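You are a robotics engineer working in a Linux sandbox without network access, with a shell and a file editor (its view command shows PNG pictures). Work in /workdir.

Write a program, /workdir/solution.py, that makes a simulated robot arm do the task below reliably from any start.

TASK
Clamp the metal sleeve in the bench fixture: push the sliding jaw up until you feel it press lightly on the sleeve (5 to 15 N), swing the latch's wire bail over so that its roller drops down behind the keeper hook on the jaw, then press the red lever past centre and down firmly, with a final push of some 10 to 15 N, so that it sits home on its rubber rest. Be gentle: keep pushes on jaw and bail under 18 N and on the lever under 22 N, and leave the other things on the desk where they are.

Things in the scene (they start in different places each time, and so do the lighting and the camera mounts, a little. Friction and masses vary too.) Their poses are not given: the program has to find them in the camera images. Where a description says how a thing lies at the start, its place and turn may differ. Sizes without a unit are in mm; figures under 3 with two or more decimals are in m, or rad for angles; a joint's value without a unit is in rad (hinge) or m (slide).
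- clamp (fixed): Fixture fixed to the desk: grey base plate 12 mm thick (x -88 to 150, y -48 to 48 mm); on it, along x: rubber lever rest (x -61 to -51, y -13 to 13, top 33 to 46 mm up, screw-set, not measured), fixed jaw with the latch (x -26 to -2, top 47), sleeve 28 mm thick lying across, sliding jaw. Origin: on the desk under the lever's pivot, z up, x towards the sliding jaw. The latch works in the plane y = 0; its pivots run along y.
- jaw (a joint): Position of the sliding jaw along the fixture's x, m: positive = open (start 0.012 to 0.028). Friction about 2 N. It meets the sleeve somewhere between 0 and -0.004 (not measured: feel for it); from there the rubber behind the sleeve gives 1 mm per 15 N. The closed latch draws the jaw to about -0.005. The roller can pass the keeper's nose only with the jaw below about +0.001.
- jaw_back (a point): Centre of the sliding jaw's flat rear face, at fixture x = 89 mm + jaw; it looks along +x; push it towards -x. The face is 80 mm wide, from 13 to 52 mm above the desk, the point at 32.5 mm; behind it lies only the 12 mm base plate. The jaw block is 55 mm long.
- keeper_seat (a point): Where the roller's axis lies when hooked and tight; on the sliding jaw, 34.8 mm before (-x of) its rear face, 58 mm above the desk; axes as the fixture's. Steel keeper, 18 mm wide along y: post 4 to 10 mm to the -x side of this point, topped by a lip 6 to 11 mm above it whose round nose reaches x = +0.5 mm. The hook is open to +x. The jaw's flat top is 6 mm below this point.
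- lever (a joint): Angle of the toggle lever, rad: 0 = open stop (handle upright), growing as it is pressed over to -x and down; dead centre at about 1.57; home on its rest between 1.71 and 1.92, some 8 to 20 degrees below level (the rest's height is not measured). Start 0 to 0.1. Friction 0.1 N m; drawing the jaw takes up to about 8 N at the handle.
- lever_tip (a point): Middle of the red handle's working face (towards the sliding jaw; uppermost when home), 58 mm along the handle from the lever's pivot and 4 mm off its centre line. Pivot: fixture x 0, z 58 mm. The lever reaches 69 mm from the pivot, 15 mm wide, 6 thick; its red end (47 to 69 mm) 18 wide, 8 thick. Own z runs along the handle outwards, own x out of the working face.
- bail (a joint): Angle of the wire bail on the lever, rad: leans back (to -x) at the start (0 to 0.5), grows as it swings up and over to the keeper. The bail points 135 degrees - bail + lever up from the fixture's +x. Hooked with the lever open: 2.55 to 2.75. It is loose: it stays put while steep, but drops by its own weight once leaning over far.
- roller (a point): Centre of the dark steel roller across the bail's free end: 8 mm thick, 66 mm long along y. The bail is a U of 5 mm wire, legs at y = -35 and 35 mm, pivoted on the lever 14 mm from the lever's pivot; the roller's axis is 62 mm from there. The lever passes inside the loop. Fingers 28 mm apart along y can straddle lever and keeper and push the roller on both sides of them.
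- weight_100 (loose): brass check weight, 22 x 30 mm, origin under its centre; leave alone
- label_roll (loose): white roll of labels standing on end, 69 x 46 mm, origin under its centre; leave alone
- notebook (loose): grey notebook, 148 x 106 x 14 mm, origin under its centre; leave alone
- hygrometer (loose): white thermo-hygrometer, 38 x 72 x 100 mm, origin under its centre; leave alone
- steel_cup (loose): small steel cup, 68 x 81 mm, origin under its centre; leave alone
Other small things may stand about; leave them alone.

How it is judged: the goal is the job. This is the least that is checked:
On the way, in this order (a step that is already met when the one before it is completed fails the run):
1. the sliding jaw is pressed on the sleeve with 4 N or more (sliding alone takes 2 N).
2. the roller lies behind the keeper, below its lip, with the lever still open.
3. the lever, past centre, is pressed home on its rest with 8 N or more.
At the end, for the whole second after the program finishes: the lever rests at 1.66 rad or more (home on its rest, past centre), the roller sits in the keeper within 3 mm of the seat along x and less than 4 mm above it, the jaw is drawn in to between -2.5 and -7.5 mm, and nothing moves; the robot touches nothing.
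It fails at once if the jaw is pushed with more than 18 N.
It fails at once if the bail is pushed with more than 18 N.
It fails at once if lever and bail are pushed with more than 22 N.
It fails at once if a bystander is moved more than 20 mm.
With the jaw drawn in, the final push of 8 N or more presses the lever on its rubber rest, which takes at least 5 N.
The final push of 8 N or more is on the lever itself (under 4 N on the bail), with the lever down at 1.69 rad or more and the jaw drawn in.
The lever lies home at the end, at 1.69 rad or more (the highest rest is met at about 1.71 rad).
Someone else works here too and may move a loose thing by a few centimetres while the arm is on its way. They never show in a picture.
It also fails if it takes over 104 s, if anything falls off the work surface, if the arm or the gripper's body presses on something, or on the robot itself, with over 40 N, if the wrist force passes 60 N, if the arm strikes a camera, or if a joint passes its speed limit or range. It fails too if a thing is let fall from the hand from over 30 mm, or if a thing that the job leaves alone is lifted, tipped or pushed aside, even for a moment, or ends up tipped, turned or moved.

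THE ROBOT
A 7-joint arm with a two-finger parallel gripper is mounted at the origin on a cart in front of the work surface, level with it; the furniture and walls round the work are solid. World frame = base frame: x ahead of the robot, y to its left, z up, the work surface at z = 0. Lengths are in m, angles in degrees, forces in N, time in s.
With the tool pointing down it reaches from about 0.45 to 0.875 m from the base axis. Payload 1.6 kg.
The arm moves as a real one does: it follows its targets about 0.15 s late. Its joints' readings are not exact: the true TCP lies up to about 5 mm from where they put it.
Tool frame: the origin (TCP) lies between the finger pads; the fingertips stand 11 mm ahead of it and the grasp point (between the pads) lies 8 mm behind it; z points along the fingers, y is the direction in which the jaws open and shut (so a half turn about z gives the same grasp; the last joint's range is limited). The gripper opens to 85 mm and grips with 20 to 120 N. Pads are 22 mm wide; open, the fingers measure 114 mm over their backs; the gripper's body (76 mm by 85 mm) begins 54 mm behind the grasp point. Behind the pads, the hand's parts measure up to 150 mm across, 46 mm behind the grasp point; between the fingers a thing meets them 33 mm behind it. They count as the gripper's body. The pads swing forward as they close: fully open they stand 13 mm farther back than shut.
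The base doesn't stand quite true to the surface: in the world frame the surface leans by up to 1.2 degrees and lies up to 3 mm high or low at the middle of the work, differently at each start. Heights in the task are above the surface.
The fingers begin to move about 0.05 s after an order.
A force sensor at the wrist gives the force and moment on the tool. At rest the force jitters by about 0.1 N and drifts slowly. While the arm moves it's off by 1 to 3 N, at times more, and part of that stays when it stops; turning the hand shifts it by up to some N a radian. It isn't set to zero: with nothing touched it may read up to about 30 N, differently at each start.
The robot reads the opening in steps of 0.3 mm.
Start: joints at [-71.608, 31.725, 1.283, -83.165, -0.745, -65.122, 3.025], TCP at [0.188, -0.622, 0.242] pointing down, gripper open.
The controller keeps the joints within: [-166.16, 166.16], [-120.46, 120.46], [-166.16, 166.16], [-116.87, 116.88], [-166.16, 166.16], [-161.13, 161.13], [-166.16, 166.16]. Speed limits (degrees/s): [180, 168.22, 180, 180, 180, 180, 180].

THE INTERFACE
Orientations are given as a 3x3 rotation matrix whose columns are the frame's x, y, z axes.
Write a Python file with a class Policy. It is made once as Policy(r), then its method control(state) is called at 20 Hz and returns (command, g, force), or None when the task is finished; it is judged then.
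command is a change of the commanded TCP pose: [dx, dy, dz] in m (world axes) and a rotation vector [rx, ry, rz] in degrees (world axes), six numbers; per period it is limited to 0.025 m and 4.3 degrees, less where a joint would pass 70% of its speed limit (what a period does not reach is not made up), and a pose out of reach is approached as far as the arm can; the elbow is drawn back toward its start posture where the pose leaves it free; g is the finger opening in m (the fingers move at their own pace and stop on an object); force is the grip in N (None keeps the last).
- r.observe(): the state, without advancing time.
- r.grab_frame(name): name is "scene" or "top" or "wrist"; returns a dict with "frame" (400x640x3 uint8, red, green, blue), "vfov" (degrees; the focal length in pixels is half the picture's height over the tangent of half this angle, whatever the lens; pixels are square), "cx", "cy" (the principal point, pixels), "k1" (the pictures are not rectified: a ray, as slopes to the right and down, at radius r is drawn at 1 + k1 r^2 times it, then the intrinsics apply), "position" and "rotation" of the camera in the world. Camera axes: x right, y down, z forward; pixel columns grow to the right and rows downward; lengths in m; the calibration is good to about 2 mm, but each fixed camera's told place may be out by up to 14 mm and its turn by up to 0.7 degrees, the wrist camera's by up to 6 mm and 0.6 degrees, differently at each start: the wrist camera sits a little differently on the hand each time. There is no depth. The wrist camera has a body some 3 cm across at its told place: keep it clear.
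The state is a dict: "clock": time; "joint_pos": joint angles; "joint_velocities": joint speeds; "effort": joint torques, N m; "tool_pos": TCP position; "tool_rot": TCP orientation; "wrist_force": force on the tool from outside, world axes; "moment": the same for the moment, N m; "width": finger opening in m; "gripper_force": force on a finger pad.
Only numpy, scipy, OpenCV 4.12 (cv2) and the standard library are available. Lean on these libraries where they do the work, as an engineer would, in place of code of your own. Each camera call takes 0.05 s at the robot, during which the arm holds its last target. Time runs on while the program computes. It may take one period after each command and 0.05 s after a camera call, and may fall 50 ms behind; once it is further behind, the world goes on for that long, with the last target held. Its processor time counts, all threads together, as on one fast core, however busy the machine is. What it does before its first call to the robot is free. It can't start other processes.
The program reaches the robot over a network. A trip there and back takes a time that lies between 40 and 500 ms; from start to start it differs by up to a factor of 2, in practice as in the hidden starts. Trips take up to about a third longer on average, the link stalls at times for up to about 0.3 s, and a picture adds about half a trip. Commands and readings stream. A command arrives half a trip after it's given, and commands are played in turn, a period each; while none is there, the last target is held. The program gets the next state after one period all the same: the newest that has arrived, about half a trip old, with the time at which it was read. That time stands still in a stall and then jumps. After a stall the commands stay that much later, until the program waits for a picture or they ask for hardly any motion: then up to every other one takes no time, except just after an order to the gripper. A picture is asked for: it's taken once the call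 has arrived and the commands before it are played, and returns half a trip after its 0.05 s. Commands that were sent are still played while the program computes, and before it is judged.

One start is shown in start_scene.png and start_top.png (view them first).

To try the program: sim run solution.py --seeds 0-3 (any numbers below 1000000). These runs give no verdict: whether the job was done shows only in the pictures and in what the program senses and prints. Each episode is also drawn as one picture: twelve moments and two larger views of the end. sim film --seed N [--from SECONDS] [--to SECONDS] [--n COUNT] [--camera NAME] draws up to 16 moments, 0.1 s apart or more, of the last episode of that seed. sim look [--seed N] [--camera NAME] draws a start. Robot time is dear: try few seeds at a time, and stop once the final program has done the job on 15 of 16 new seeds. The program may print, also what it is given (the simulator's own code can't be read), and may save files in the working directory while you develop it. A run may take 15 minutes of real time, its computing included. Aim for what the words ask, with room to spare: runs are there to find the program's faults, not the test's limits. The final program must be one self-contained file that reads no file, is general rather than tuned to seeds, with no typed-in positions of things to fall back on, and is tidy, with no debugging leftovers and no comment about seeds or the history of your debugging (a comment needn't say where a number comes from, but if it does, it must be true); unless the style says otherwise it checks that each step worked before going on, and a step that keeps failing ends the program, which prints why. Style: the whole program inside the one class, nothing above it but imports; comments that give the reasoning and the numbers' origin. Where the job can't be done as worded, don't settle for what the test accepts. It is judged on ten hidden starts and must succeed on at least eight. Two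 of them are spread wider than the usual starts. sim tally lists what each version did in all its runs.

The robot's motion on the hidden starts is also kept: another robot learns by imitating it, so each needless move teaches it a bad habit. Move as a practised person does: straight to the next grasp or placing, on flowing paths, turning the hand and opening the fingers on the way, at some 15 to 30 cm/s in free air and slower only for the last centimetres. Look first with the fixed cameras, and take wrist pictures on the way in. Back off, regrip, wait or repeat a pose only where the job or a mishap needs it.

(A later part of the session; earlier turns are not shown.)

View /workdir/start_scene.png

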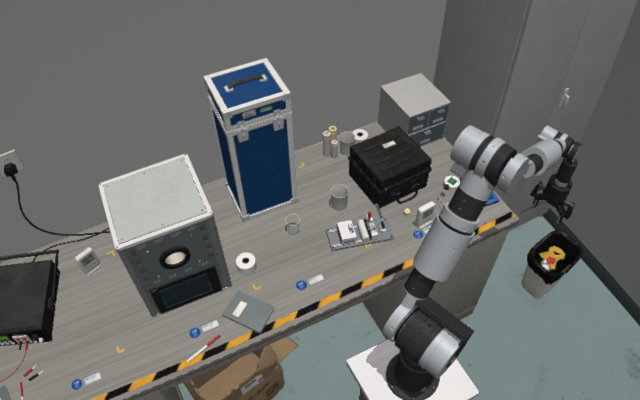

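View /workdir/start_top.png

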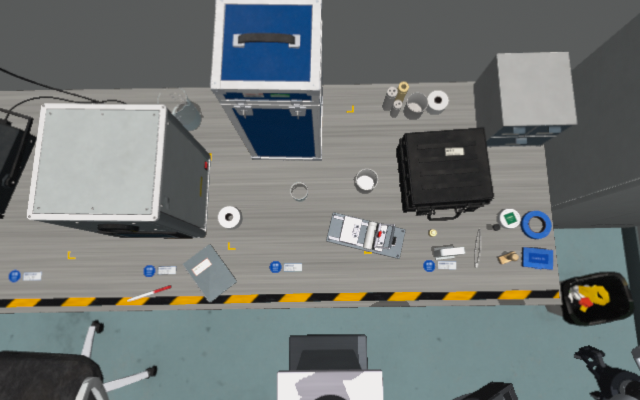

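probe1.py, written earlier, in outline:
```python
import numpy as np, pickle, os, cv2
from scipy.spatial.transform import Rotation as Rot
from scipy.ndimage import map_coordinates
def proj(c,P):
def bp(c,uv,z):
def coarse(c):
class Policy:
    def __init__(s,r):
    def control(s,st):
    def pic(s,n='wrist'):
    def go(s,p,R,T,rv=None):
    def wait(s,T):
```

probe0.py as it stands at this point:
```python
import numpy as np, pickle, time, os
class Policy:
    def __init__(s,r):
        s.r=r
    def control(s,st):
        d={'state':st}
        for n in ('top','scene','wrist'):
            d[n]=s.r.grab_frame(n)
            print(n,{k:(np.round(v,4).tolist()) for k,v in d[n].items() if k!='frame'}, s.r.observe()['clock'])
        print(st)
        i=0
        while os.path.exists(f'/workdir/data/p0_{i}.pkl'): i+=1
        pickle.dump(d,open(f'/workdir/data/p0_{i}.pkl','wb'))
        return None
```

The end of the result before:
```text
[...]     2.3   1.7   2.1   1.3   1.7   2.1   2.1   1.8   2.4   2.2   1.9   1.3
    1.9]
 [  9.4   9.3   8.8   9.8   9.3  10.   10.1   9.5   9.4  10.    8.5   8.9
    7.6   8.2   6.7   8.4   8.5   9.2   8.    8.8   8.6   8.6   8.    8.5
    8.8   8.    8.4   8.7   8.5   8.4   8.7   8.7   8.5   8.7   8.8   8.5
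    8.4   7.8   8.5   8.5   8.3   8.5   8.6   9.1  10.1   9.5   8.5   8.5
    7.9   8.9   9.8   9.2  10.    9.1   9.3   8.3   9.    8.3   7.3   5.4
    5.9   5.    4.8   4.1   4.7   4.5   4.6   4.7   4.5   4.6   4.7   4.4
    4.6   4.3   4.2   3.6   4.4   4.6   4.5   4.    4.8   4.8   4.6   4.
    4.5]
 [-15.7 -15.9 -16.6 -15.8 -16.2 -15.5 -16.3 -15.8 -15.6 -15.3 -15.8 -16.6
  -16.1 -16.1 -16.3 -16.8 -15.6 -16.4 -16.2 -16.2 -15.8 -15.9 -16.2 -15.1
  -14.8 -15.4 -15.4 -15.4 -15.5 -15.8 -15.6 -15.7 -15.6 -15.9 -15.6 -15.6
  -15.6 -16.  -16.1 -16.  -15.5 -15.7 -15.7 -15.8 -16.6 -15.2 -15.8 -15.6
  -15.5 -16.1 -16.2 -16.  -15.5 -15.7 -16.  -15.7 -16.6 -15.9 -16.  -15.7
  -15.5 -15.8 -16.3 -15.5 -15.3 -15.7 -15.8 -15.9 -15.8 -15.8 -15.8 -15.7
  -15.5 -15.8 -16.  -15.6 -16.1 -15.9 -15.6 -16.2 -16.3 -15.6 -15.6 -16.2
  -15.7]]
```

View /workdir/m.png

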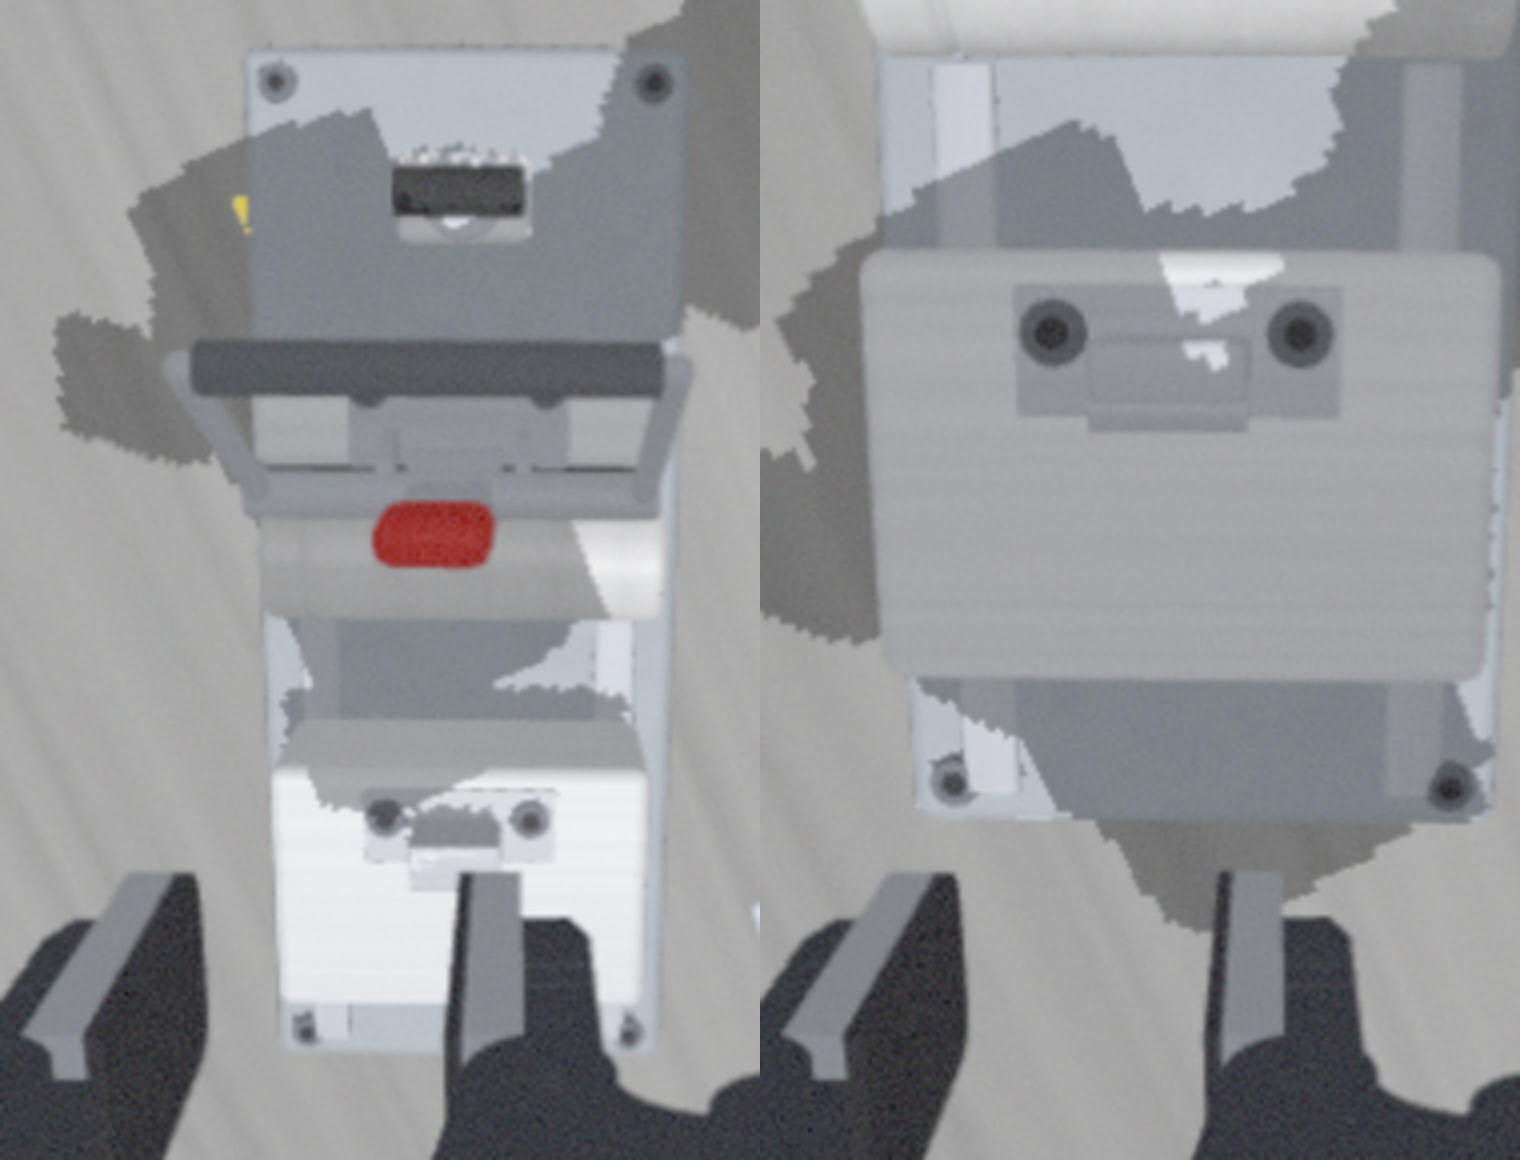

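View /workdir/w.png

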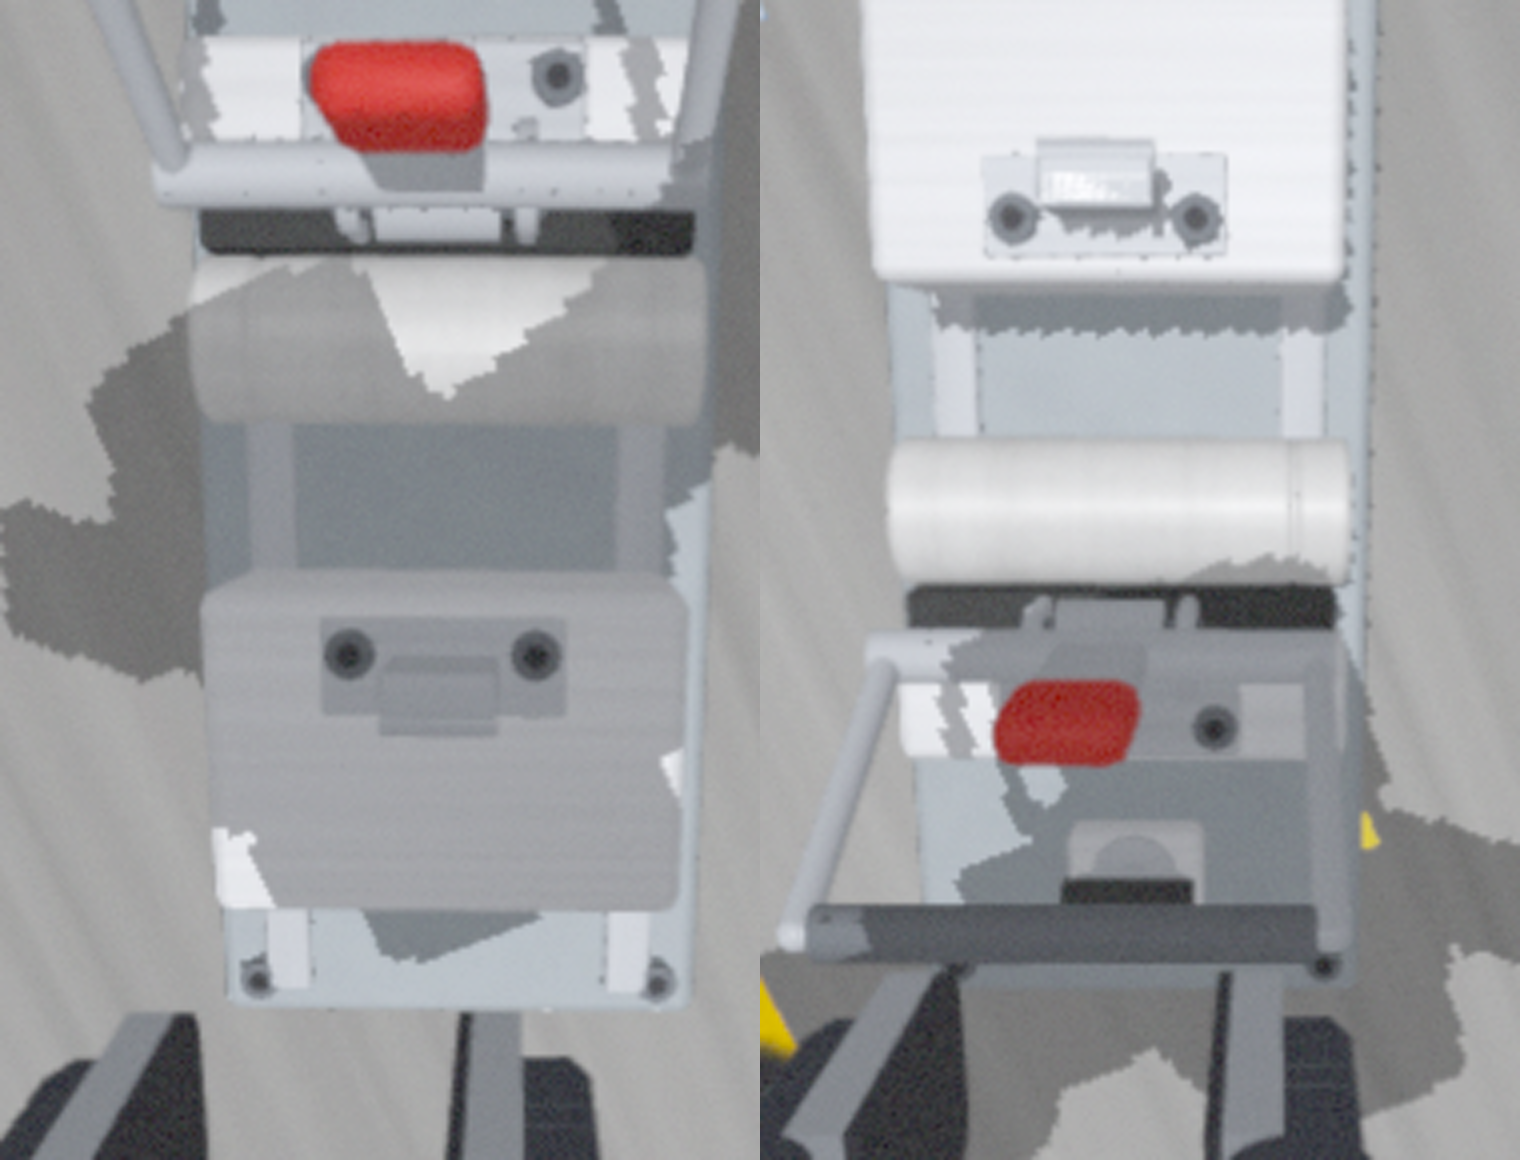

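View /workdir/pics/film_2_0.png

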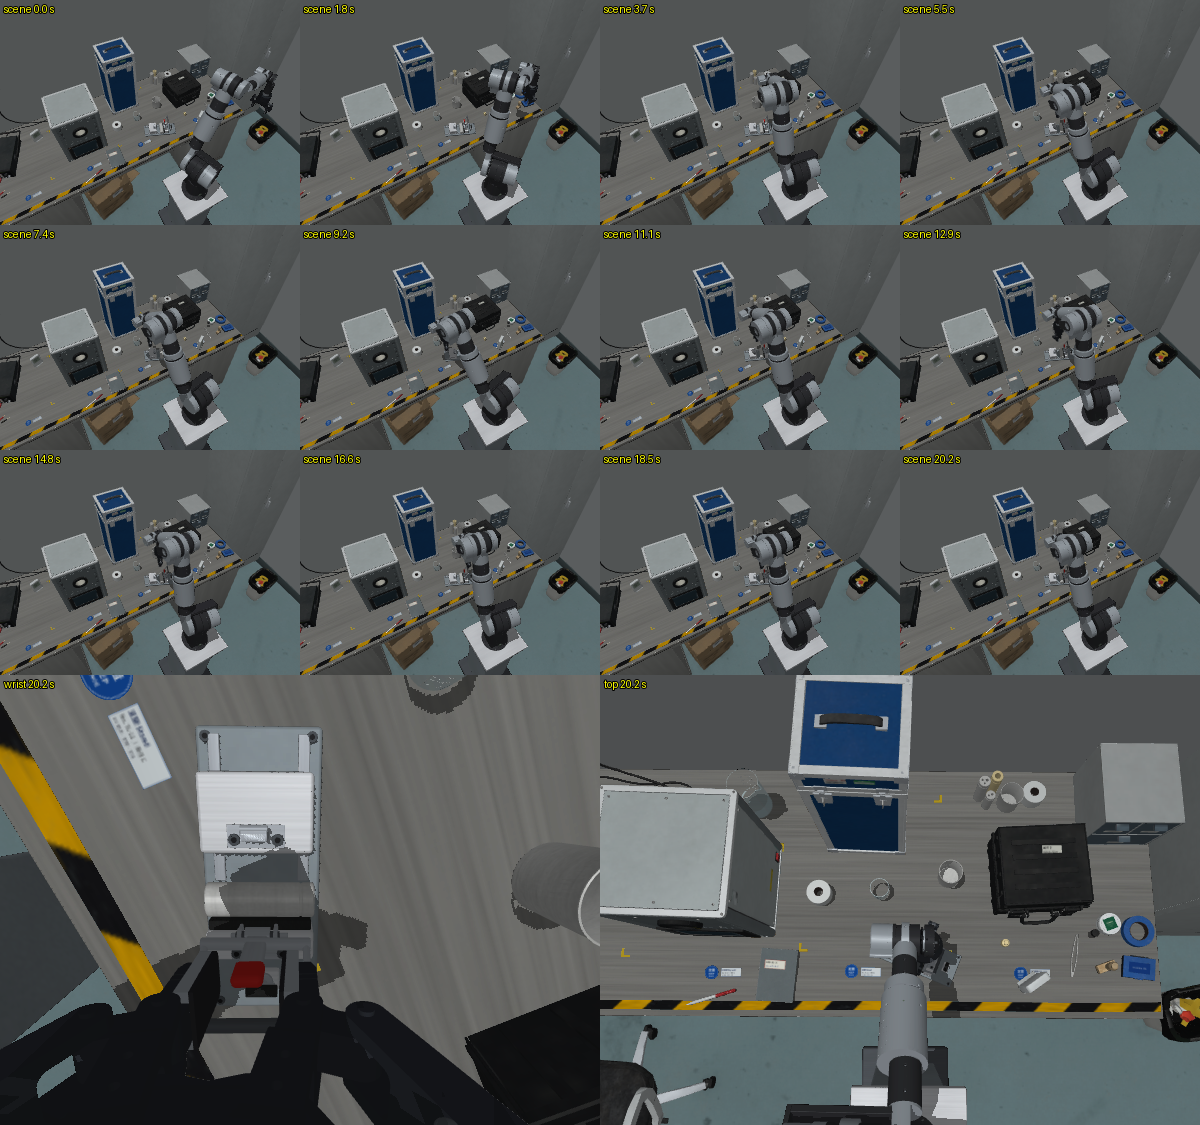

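```bash
cd /workdir; cat > ba.py <<'E'
import cv2,numpy as np,pickle
from probe1 import proj,bp
from scipy.optimize import least_squares
from scipy.spatial.transform import Rotation as Rot
l,p=pickle.load(open('data/p1_0.pkl','rb')); p=p[2:]
# rough pixel picks: names a,b (x-), c,d (x+), k,l keeper, m,n fixed jaw ; first of pair = -y
obs=[{'a':(259,55),'b':(353,55),'c':(266,292),'d':(347,292),'k':(286,239),'l':(322,240)},
{'c':(254,245),'d':(354,246),'k':(277,163),'l':(324,164),'n':(329,19)},
{'c':(238,230),'d':(362,232),'k':(263,118),'l':(325,118)},
{'d':(237,60),'c':(332,60),'l':(262,151),'k':(300,151),'m':(305,253),'b':(249,295)},
{'l':(253,64),'k':(299,64),'m':(303,192),'a':(331,251)},
{'d':(228,39),'c':(333,40),'l':(254,140),'k':(299,141)}]
O=[]
for i,(c,o) in enumerate(zip(p,obs)):
    g=np.log(c['frame'].astype(np.float32).mean(2)+5)
    d=cv2.GaussianBlur(g,(0,0),3)-cv2.GaussianBlur(g,(0,0),1.3)
    for n,(u,v) in o.items():
        w=d[v-3:v+4,u-3:u+4];y,x=np.unravel_index(w.argmax(),w.shape);u+=x-3;v+=y-3
        f=lambda a,b,c:(a-c)/(2*(a-2*b+c))
        uv=np.array([u+f(*d[v,u-1:u+2]),v+f(*d[v-1:v+2,u])]);O.append((i,n,uv));print(i,n,uv.round(2),d[v,u].round(2))
def model(q):
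    x1,y1,z1,xk,yk,zk,xm,ym,zm=q
    return {'a':(31-x1,-y1,z1),'b':(31-x1,y1,z1),'c':(31+x1,-y1,z1),'d':(31+x1,y1,z1),'k':(xk,-yk,zk),'l':(xk,yk,zk),'m':(xm,-ym,zm),'n':(xm,ym,zm)}
def cam(x,i):
    c=dict(p[i]);R=np.array(c['rotation']);e=x[21+6*i:27+6*i]
    c['position']=c['position']+R@(x[15:18]+e[:3])/1e3;c['rotation']=R@Rot.from_rotvec(x[18:21]+e[3:],degrees=True).as_matrix();return c
def W(x,P): return (np.array(P)@Rot.from_euler('xyz',x[3:6],degrees=True).as_matrix().T+x[:3])/1e3
def res(x):
    M=model(x[6:15])
    return np.r_[np.concatenate([(proj(cam(x,i),W(x,M[n]))-uv)/.2 for i,n,uv in O]),x[15:18]/4,x[18:21]/.4,x[21:]/np.tile([.4]*3+[.05]*3,6),(x[8]-14)/.01]
x=np.r_[505,-52,0,0,0,68,111,40,14,70,15,56,-17,15,50,np.zeros(42)]
s=least_squares(res,x);x=s.x;np.set_printoptions(suppress=True,precision=2);print(x[:6],x[6:15],x[15:21],s.cost,np.sqrt(np.diag(np.linalg.inv(s.jac.T@s.jac)))[:21]);print(x[21:].reshape(6,6))
def box(x0,x1,y0,y1,z): return [(x0,y0,z),(x1,y0,z),(x1,y1,z),(x0,y1,z)]
import sys
j=x[9]-45.2
ims=[]
for i in (0,1,2,3,4,5):
    im=cv2.resize((255*(p[i]['frame'][:,:,::-1]/255)**.7).astype(np.uint8),None,fx=4,fy=4,interpolation=cv2.INTER_CUBIC)
    for B in (box(-88,150,-48,48,12),box(34+j,89+j,-40,40,52),box(-26,-2,-40,40,47),box(-4,4,-9,9,127),box(44.2+j,54.7+j,-9,9,69),box(-61,-51,-13,13,40)):
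        cv2.polylines(im,[((proj(cam(x,i),W(x,B))+.5)*4-.5).round().astype(np.int32)],True,(0,255,0),1)
    ims.append(im[:1200,760:1520])
cv2.imwrite('m.png',np.hstack(ims[:2]));cv2.imwrite('w.png',np.hstack([ims[2],ims[5]]))
E
python3 ba.py
```

View /workdir/m.png

View /workdir/w.png

```text
0 a [258.33  54.97] 0.41
0 b [353.16  55.28] 0.41
0 c [266.2  292.73] 0.43
0 d [346.93 293.52] 0.39
0 k [285.48 238.76] 0.38
0 l [322.19 240.22] 0.46
1 c [254.24 244.99] 0.5
1 d [353.8  246.04] 0.43
1 k [276.54 163.61] 0.42
1 l [323.63 163.82] 0.47
1 n [329.17  18.26] 0.38
2 c [238.13 230.83] 0.48
2 d [361.7  232.32] 0.48
2 k [261.13 117.05] 0.32
2 l [324.37 117.8 ] 0.31
3 d [236.43  59.08] 0.4
3 c [331.68  59.6 ] 0.38
3 l [261.68 151.36] 0.49
3 k [300.75 151.25] 0.4
3 m [304.44 252.91] 0.48
3 b [248.41 295.27] 0.43
4 l [252.25  63.86] 0.36
4 k [298.43  63.72] 0.33
4 m [303.08 192.06] 0.5
4 a [330.6  251.11] 0.5
5 d [227.21  39.59] 0.39
5 c [333.27  39.92] 0.39
5 l [254.75 141.56] 0.43
5 k [298.69 141.48] 0.4
[495.68 -52.05   4.44   0.8   -0.32  67.49] [110.4   39.82  14.    69.2   15.07  54.81 -18.2   17.46  48.68] [-3.38 -0.82 -0.24  0.16  0.3   0.08] 18.831212057184633 [0.28 0.25 4.35 0.08 0.16 0.25 0.55 0.23 0.01 0.27 0.08 0.92 0.54 0.13
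 1.37 0.45 1.18 3.86 0.12 0.1  0.25]
[[ 0.01  0.21  0.05 -0.01  0.    0.01]
 [-0.19 -0.15 -0.1  -0.    0.01 -0.02]
 [ 0.16 -0.08  0.1   0.01 -0.01 -0.  ]
 [ 0.11 -0.09 -0.1   0.    0.01  0.  ]
 [-0.09  0.1   0.15  0.   -0.01  0.  ]
 [-0.04 -0.   -0.1  -0.   -0.    0.02]]
```

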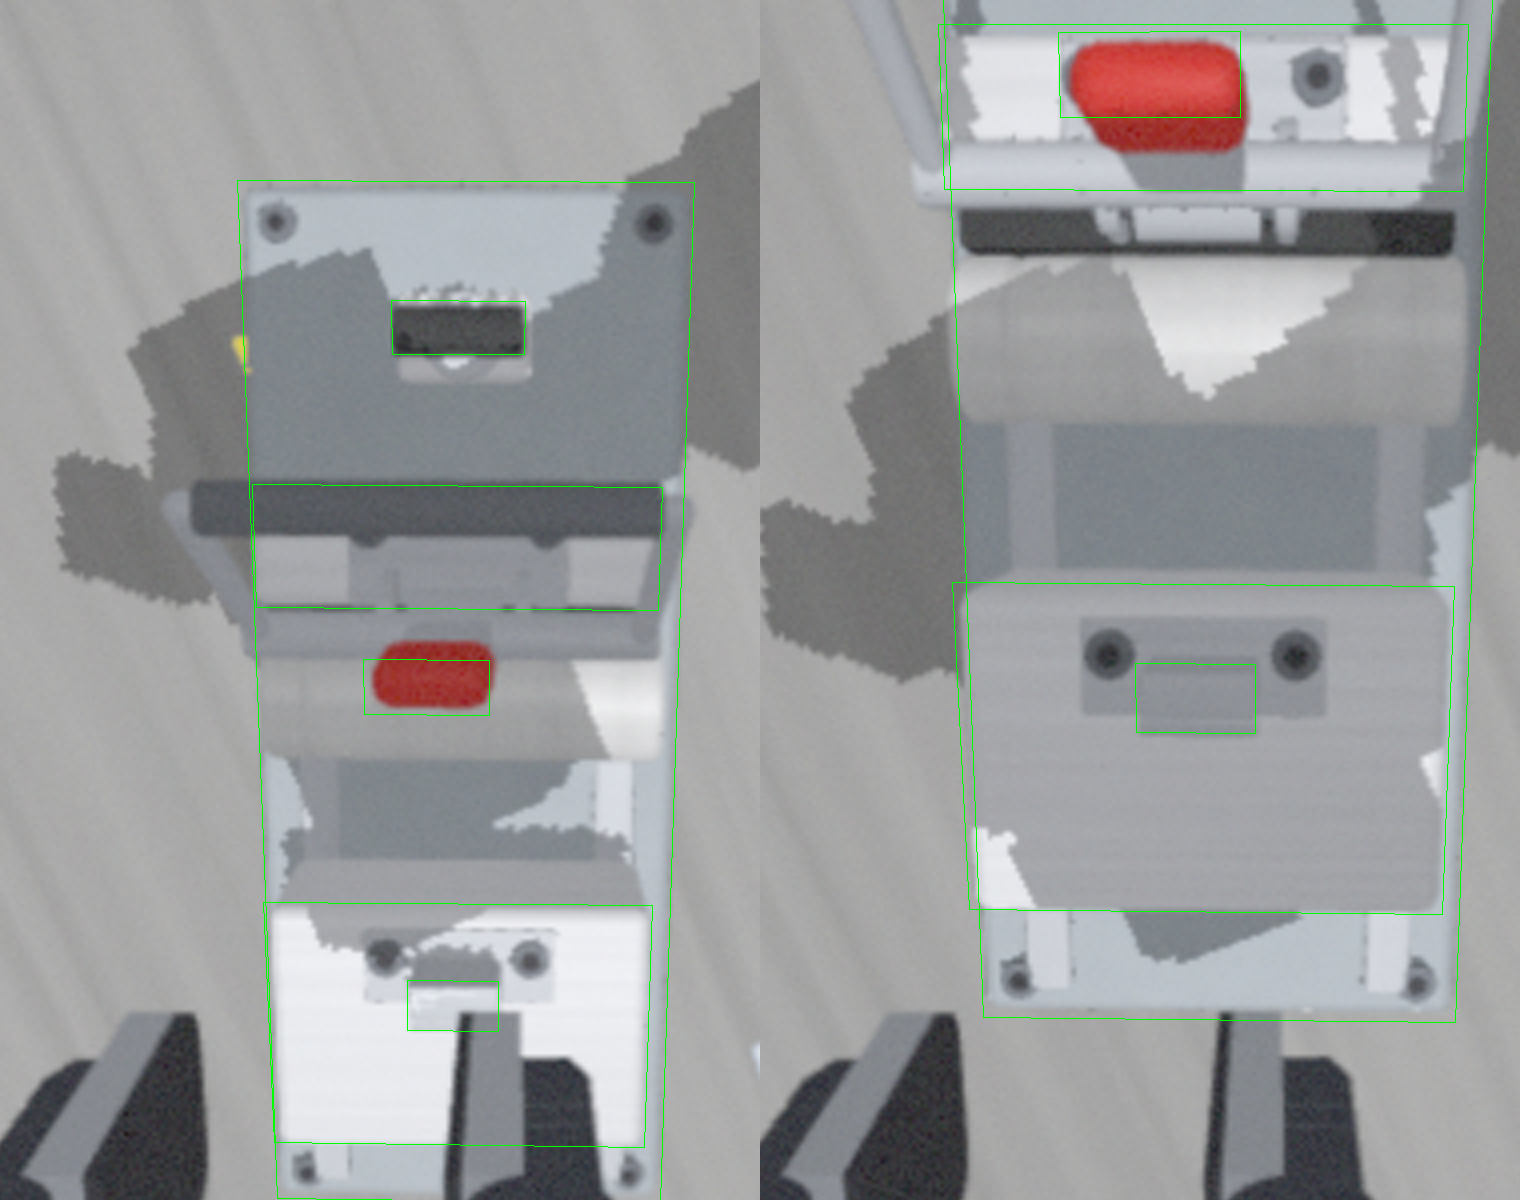

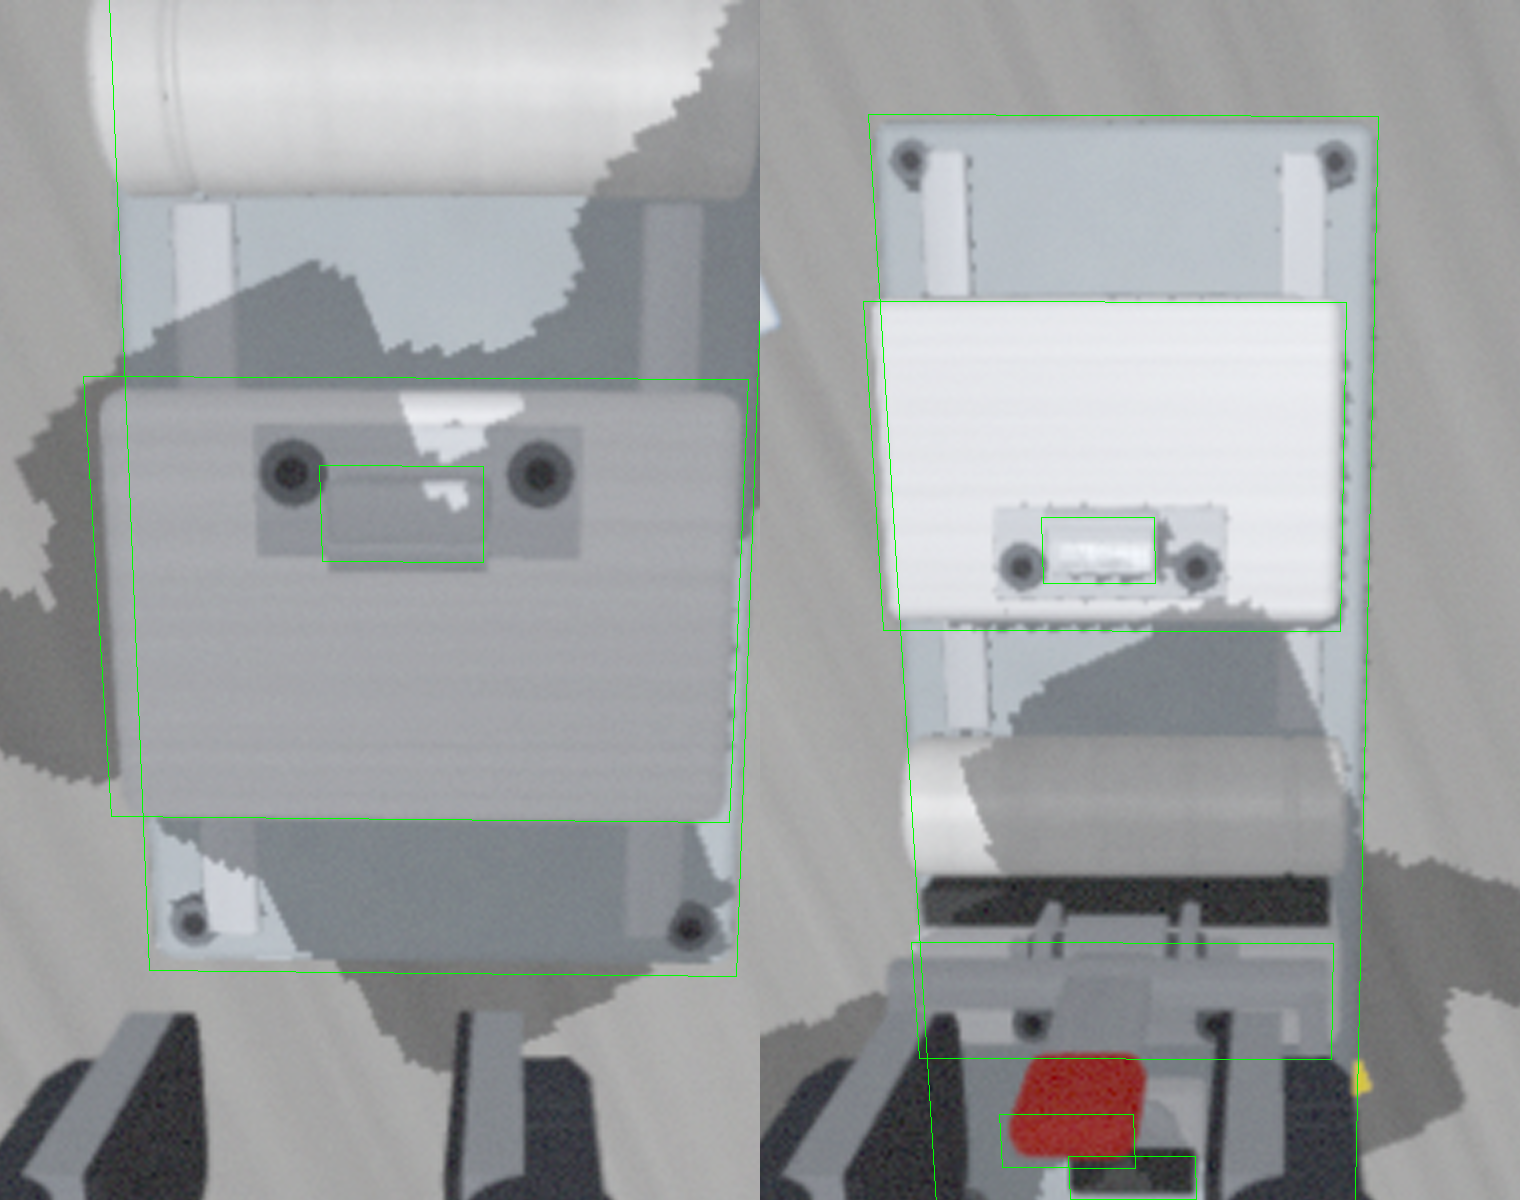

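```bash
cd /workdir; cat > ba2.py <<'E'
exec(open('ba.py').read().split("x=np.r_[505")[0].replace(";print(i,n,uv.round(2),d[v,u].round(2))",""))
from scipy.ndimage import map_coordinates
np.set_printoptions(suppress=True,precision=2)
E=[]
def lines(j):
    return [((-88,-40,12),(-88,40,12),[0]),((150,-35,12),(150,35,12),[1,2,3,5]),((-80,-48,12),(-40,-48,12),[0]),((100,-48,12),(145,-48,12),[3,5]),((120,48,12),(145,48,12),[3,5]),((125,-48,12),(145,-48,12),[1,2]),((-80,48,12),(-60,48,12),[0]),
      ((89+j,-35,52),(89+j,35,52),[0,1,2,3,5]),((40+j,-40,52),(85+j,-40,52),[0,1,2]),((40+j,40,52),(85+j,40,52),[3,4,5]),((34+j,-35,52),(34+j,35,52),[2])]
def res2(x):
    r=res(x)[:-1]; e=[]
    for k,i,t,n,uv in E:
        a,b,_=lines(x[57])[k]; e.append((proj(cam(x,i),W(x,np.array(a)*(1-t)+np.array(b)*t))-uv)@n/.6)
    return np.r_[r,e,(x[57]-24)/10,(x[8]-16)/3]
x=np.r_[495.7,-52,2.4,.8,-.3,67.5,111,40,16,69.2,15,57,-18,17.5,51,-3.4,-.8,0,.16,.3,0,np.zeros(36),24]
x=least_squares(res2,x).x
for it in range(2):
    E=[]
    for k,(a,b,I) in enumerate(lines(x[57])):
        for i in I:
            g=np.log(p[i]['frame'].mean(2)+5);A,B=proj(cam(x,i),W(x,[a,b]));n=(B-A)[::-1]*[1,-1];n/=np.linalg.norm(n)
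            for t in np.linspace(0,1,6):
                u=proj(cam(x,i),W(x,np.array(a)*(1-t)+np.array(b)*t));s=np.arange(-3,3.01,.1)
                pr=map_coordinates(g,(u+s[:,None]*n).T[::-1],order=3);d=abs(pr[10:]-pr[:-10])
                if d.max()>.08:E.append((k,i,t,n,u+n*s[5+d.argmax()]))
    s=least_squares(res2,x,loss='soft_l1');x=s.x;print(x[:6],x[6:15],x[15:21],x[57],x[9]-x[57],s.cost,len(E))
r=res2(x)[-2-len(E):-2]*.6
for k,i in sorted({(e[0],e[1]) for e in E}): print(k,i,np.array([v for v,e in zip(r,E) if e[:2]==(k,i)]))
E
python3 ba2.py
```

```text
Traceback (most recent call last):
  File "/workdir/ba2.py", line 14, in <module>
    x=least_squares(res2,x).x
      ~~~~~~~~~~~~~^^^^^^^^
  File "/workdir/ba2.py", line 9, in res2
    r=res(x)[:-1]; e=[]
      ~~~^^^
  File "<string>", line 30, in res
ValueError: operands could not be broadcast together with shapes (37,) (36,)
```

```bash
cd /workdir; sed -i 's/r=res(x)\[:-1\]/r=res(x[:57])[:-1]/' ba2.py; python3 ba2.py
```

```text
[495.48 -52.09  -1.62   0.82  -0.24  67.49] [111.75  40.35  16.24  69.48  15.21  58.35 -18.91  17.65  51.7 ] [-3.32 -0.85 -0.18  0.24  0.33  0.1 ] 25.46034843607897 44.02213905535747 56.97097613987347 126
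[495.47 -52.06  -1.97   0.81  -0.26  67.47] [111.94  40.45  15.87  69.5   15.24  58.35 -19.08  17.68  51.38] [-3.42 -0.74 -0.15  0.28  0.36  0.13] 25.652645327667305 43.8473846311186 53.586480996185216 124
0 0 [ 2.27  0.76  0.36  0.15 -1.75]
1 1 [ 0.14 -0.05 -0.25  0.45]
1 2 [0.14 0.04 0.07]
1 3 [0.28 0.58 0.48 0.18 0.28]
1 5 [0.58 0.38 0.28 0.27 0.27]
2 0 [-1.21 -1.02 -0.12]
3 3 [-0.31 -0.31 -0.91 -1.1  -0.5  -0.7 ]
3 5 [-0.81 -0.01 -0.51 -0.81 -0.21 -0.51]
4 3 [ 0.7  0.3  1.  -0.1  0.2]
4 5 [ 1.04  0.44  1.04  0.24  0.64 -0.06]
5 1 [ 1.69 -0.12  0.08 -0.52 -0.22]
5 2 [-0.58 -0.08 -0.48]
6 0 [1.04]
7 0 [0.73 0.64 0.44 1.84]
7 1 [ 0.14 -0.05 -0.15  0.25  0.06 -0.04]
7 2 [1.92 0.13 0.24 0.25 0.25 0.26]
7 3 [-0.62  0.08 -0.02 -0.02 -0.12 -0.52]
7 5 [-0.56 -0.26 -0.27 -0.47 -0.67 -0.57]
8 0 [-0.45 -0.05 -0.55 -0.16 -0.06 -0.27]
8 1 [ 0.55  0.15  0.14 -0.27]
8 2 [-0.07 -0.07  0.02  0.12  0.11]
9 3 [-0.43  0.07 -0.23 -0.43  0.17  0.27]
9 4 [-0.05 -0.05  0.25  0.04  0.24  0.24]
9 5 [ 0.01 -0.09  0.21  0.11  0.01 -0.29]
10 2 [-0.13 -0.23  0.27 -0.03 -0.03 -0.13]
```

```bash
cd /workdir; sim run probe0.py --seeds 1-5 | grep -E "seed|wrist \{|top \{" | cut -c1-230; python3 -c "
import cv2,numpy as np,pickle
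im=[]
for i in range(6):
    d=pickle.load(open(f'data/p0_{i}.pkl','rb'));c=d['wrist'];R=d['state']['tool_rot']
    print((R.T@(c['position']-d['state']['tool_pos'])*1e3).round(1),(R.T@c['rotation']).round(3).tolist())
    f=(255*(c['frame'][:,:,::-1]/255)**.6).astype(np.uint8)
    im.append(cv2.resize(np.hstack([f[235:385,70:190],f[235:385,345:455]]),None,fx=3,fy=3,interpolation=cv2.INTER_CUBIC))
cv2.imwrite('m.png',np.vstack([np.hstack(im[i:i+2]) for i in range(0,6,2)]))"; ls -la data
```

View /workdir/m.png

```text
seed 1: ran (1.97 s)
    top {'vfov': 49.4291, 'cx': 317.4433, 'cy': 201.4242, 'k1': 0.0152, 'position': [0.4541, 0.0237, 1.3924], 'rotation': [[-0.0188, -0.9914, 0.1292], [-0.9998, 0.0187, -0.0025], [0.0001, -0.1292, -0.9916]]} 0.1667
    wrist {'vfov': 58.9351, 'cx': 321.2183, 'cy': 201.5998, 'k1': -0.0699, 'position': [0.1843, -0.695, 0.3742], 'rotation': [[-0.9577, -0.2776, -0.0761], [-0.2879, 0.9235, 0.2536], [-0.0001, 0.2648, -0.9643]]} 0.6083
seed 2: ran (2.12 s)
    top {'vfov': 49.4291, 'cx': 317.4433, 'cy': 201.4242, 'k1': 0.0152, 'position': [0.4193, -0.0089, 1.4253], 'rotation': [[-0.0303, -0.9846, 0.1722], [-0.9993, 0.0339, 0.0182], [-0.0238, -0.1715, -0.9849]]} 0.2
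    wrist {'vfov': 58.9351, 'cx': 321.2183, 'cy': 201.5998, 'k1': -0.0699, 'position': [0.1842, -0.6946, 0.3737], 'rotation': [[-0.9576, -0.2776, -0.0765], [-0.2879, 0.9232, 0.2546], [-0.0001, 0.2658, -0.964]]} 0.7417
seed 3: ran (1.94 s)
    top {'vfov': 49.4291, 'cx': 317.4433, 'cy': 201.4242, 'k1': 0.0152, 'position': [0.4106, 0.0028, 1.4132], 'rotation': [[-0.012, -0.985, 0.1721], [-0.9999, 0.0129, 0.004], [-0.0061, -0.1721, -0.9851]]} 0.1667
    wrist {'vfov': 58.9351, 'cx': 321.2183, 'cy': 201.5998, 'k1': -0.0699, 'position': [0.1844, -0.695, 0.3737], 'rotation': [[-0.9576, -0.2776, -0.0763], [-0.288, 0.9233, 0.2542], [-0.0001, 0.2654, -0.9641]]} 0.5917
seed 4: ran (1.97 s)
    top {'vfov': 49.4291, 'cx': 317.4433, 'cy': 201.4242, 'k1': 0.0152, 'position': [0.4512, 0.0241, 1.3875], 'rotation': [[-0.0378, -0.9865, 0.1595], [-0.9993, 0.0363, -0.0123], [0.0064, -0.1598, -0.9871]]} 0.1667
    wrist {'vfov': 58.9351, 'cx': 321.2183, 'cy': 201.5998, 'k1': -0.0699, 'position': [0.1842, -0.6946, 0.3737], 'rotation': [[-0.9577, -0.2776, -0.0765], [-0.2879, 0.9232, 0.2545], [-0.0, 0.2658, -0.964]]} 0.6167
seed 5: ran (1.95 s)
    top {'vfov': 49.4291, 'cx': 317.4433, 'cy': 201.4242, 'k1': 0.0152, 'position': [0.4124, -0.0063, 1.4137], 'rotation': [[-0.025, -0.9837, 0.1778], [-0.9996, 0.0275, 0.0117], [-0.0164, -0.1774, -0.984]]} 0.1667
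    wrist {'vfov': 58.9351, 'cx': 321.2183, 'cy': 201.5998, 'k1': -0.0699, 'position': [0.1843, -0.6947, 0.3732], 'rotation': [[-0.9576, -0.2775, -0.0767], [-0.2879, 0.923, 0.2552], [-0.0, 0.2664, -0.9639]]} 0.6
[  68.6   24.2 -131.9] [[-0.001, -0.964, -0.265], [1.0, -0.001, -0.0], [0.0, -0.265, 0.964]]
[  68.6   24.2 -131.9] [[-0.001, -0.964, -0.265], [1.0, -0.001, -0.0], [0.0, -0.265, 0.964]]
[  68.6   24.2 -131.9] [[-0.001, -0.964, -0.265], [1.0, -0.001, -0.0], [0.0, -0.265, 0.964]]
[  68.6   24.2 -131.9] [[-0.001, -0.964, -0.265], [1.0, -0.001, -0.0], [0.0, -0.265, 0.964]]
[  68.6   24.2 -131.9] [[-0.001, -0.964, -0.265], [1.0, -0.001, -0.0], [0.0, -0.265, 0.964]]
[  68.6   24.2 -131.9] [[-0.001, -0.964, -0.265], [1.0, -0.001, -0.0], [0.0, -0.265, 0.964]]
total 19772
drwxr-xr-x 2 agent agent    4096 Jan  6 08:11 .
drwxr-xr-x 4 agent agent    4096 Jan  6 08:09 ..
-rw-r--r-- 1 agent agent 2305678 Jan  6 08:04 p0_0.pkl
-rw-r--r-- 1 agent agent 2305678 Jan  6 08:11 p0_1.pkl
-rw-r--r-- 1 agent agent 2305678 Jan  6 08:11 p0_2.pkl
-rw-r--r-- 1 agent agent 2305678 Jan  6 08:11 p0_3.pkl
-rw-r--r-- 1 agent agent 2305678 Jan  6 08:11 p0_4.pkl
-rw-r--r-- 1 agent agent 2305678 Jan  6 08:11 p0_5.pkl
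-rw-r--r-- 1 agent agent 6401200 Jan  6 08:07 p1_0.pkl
```

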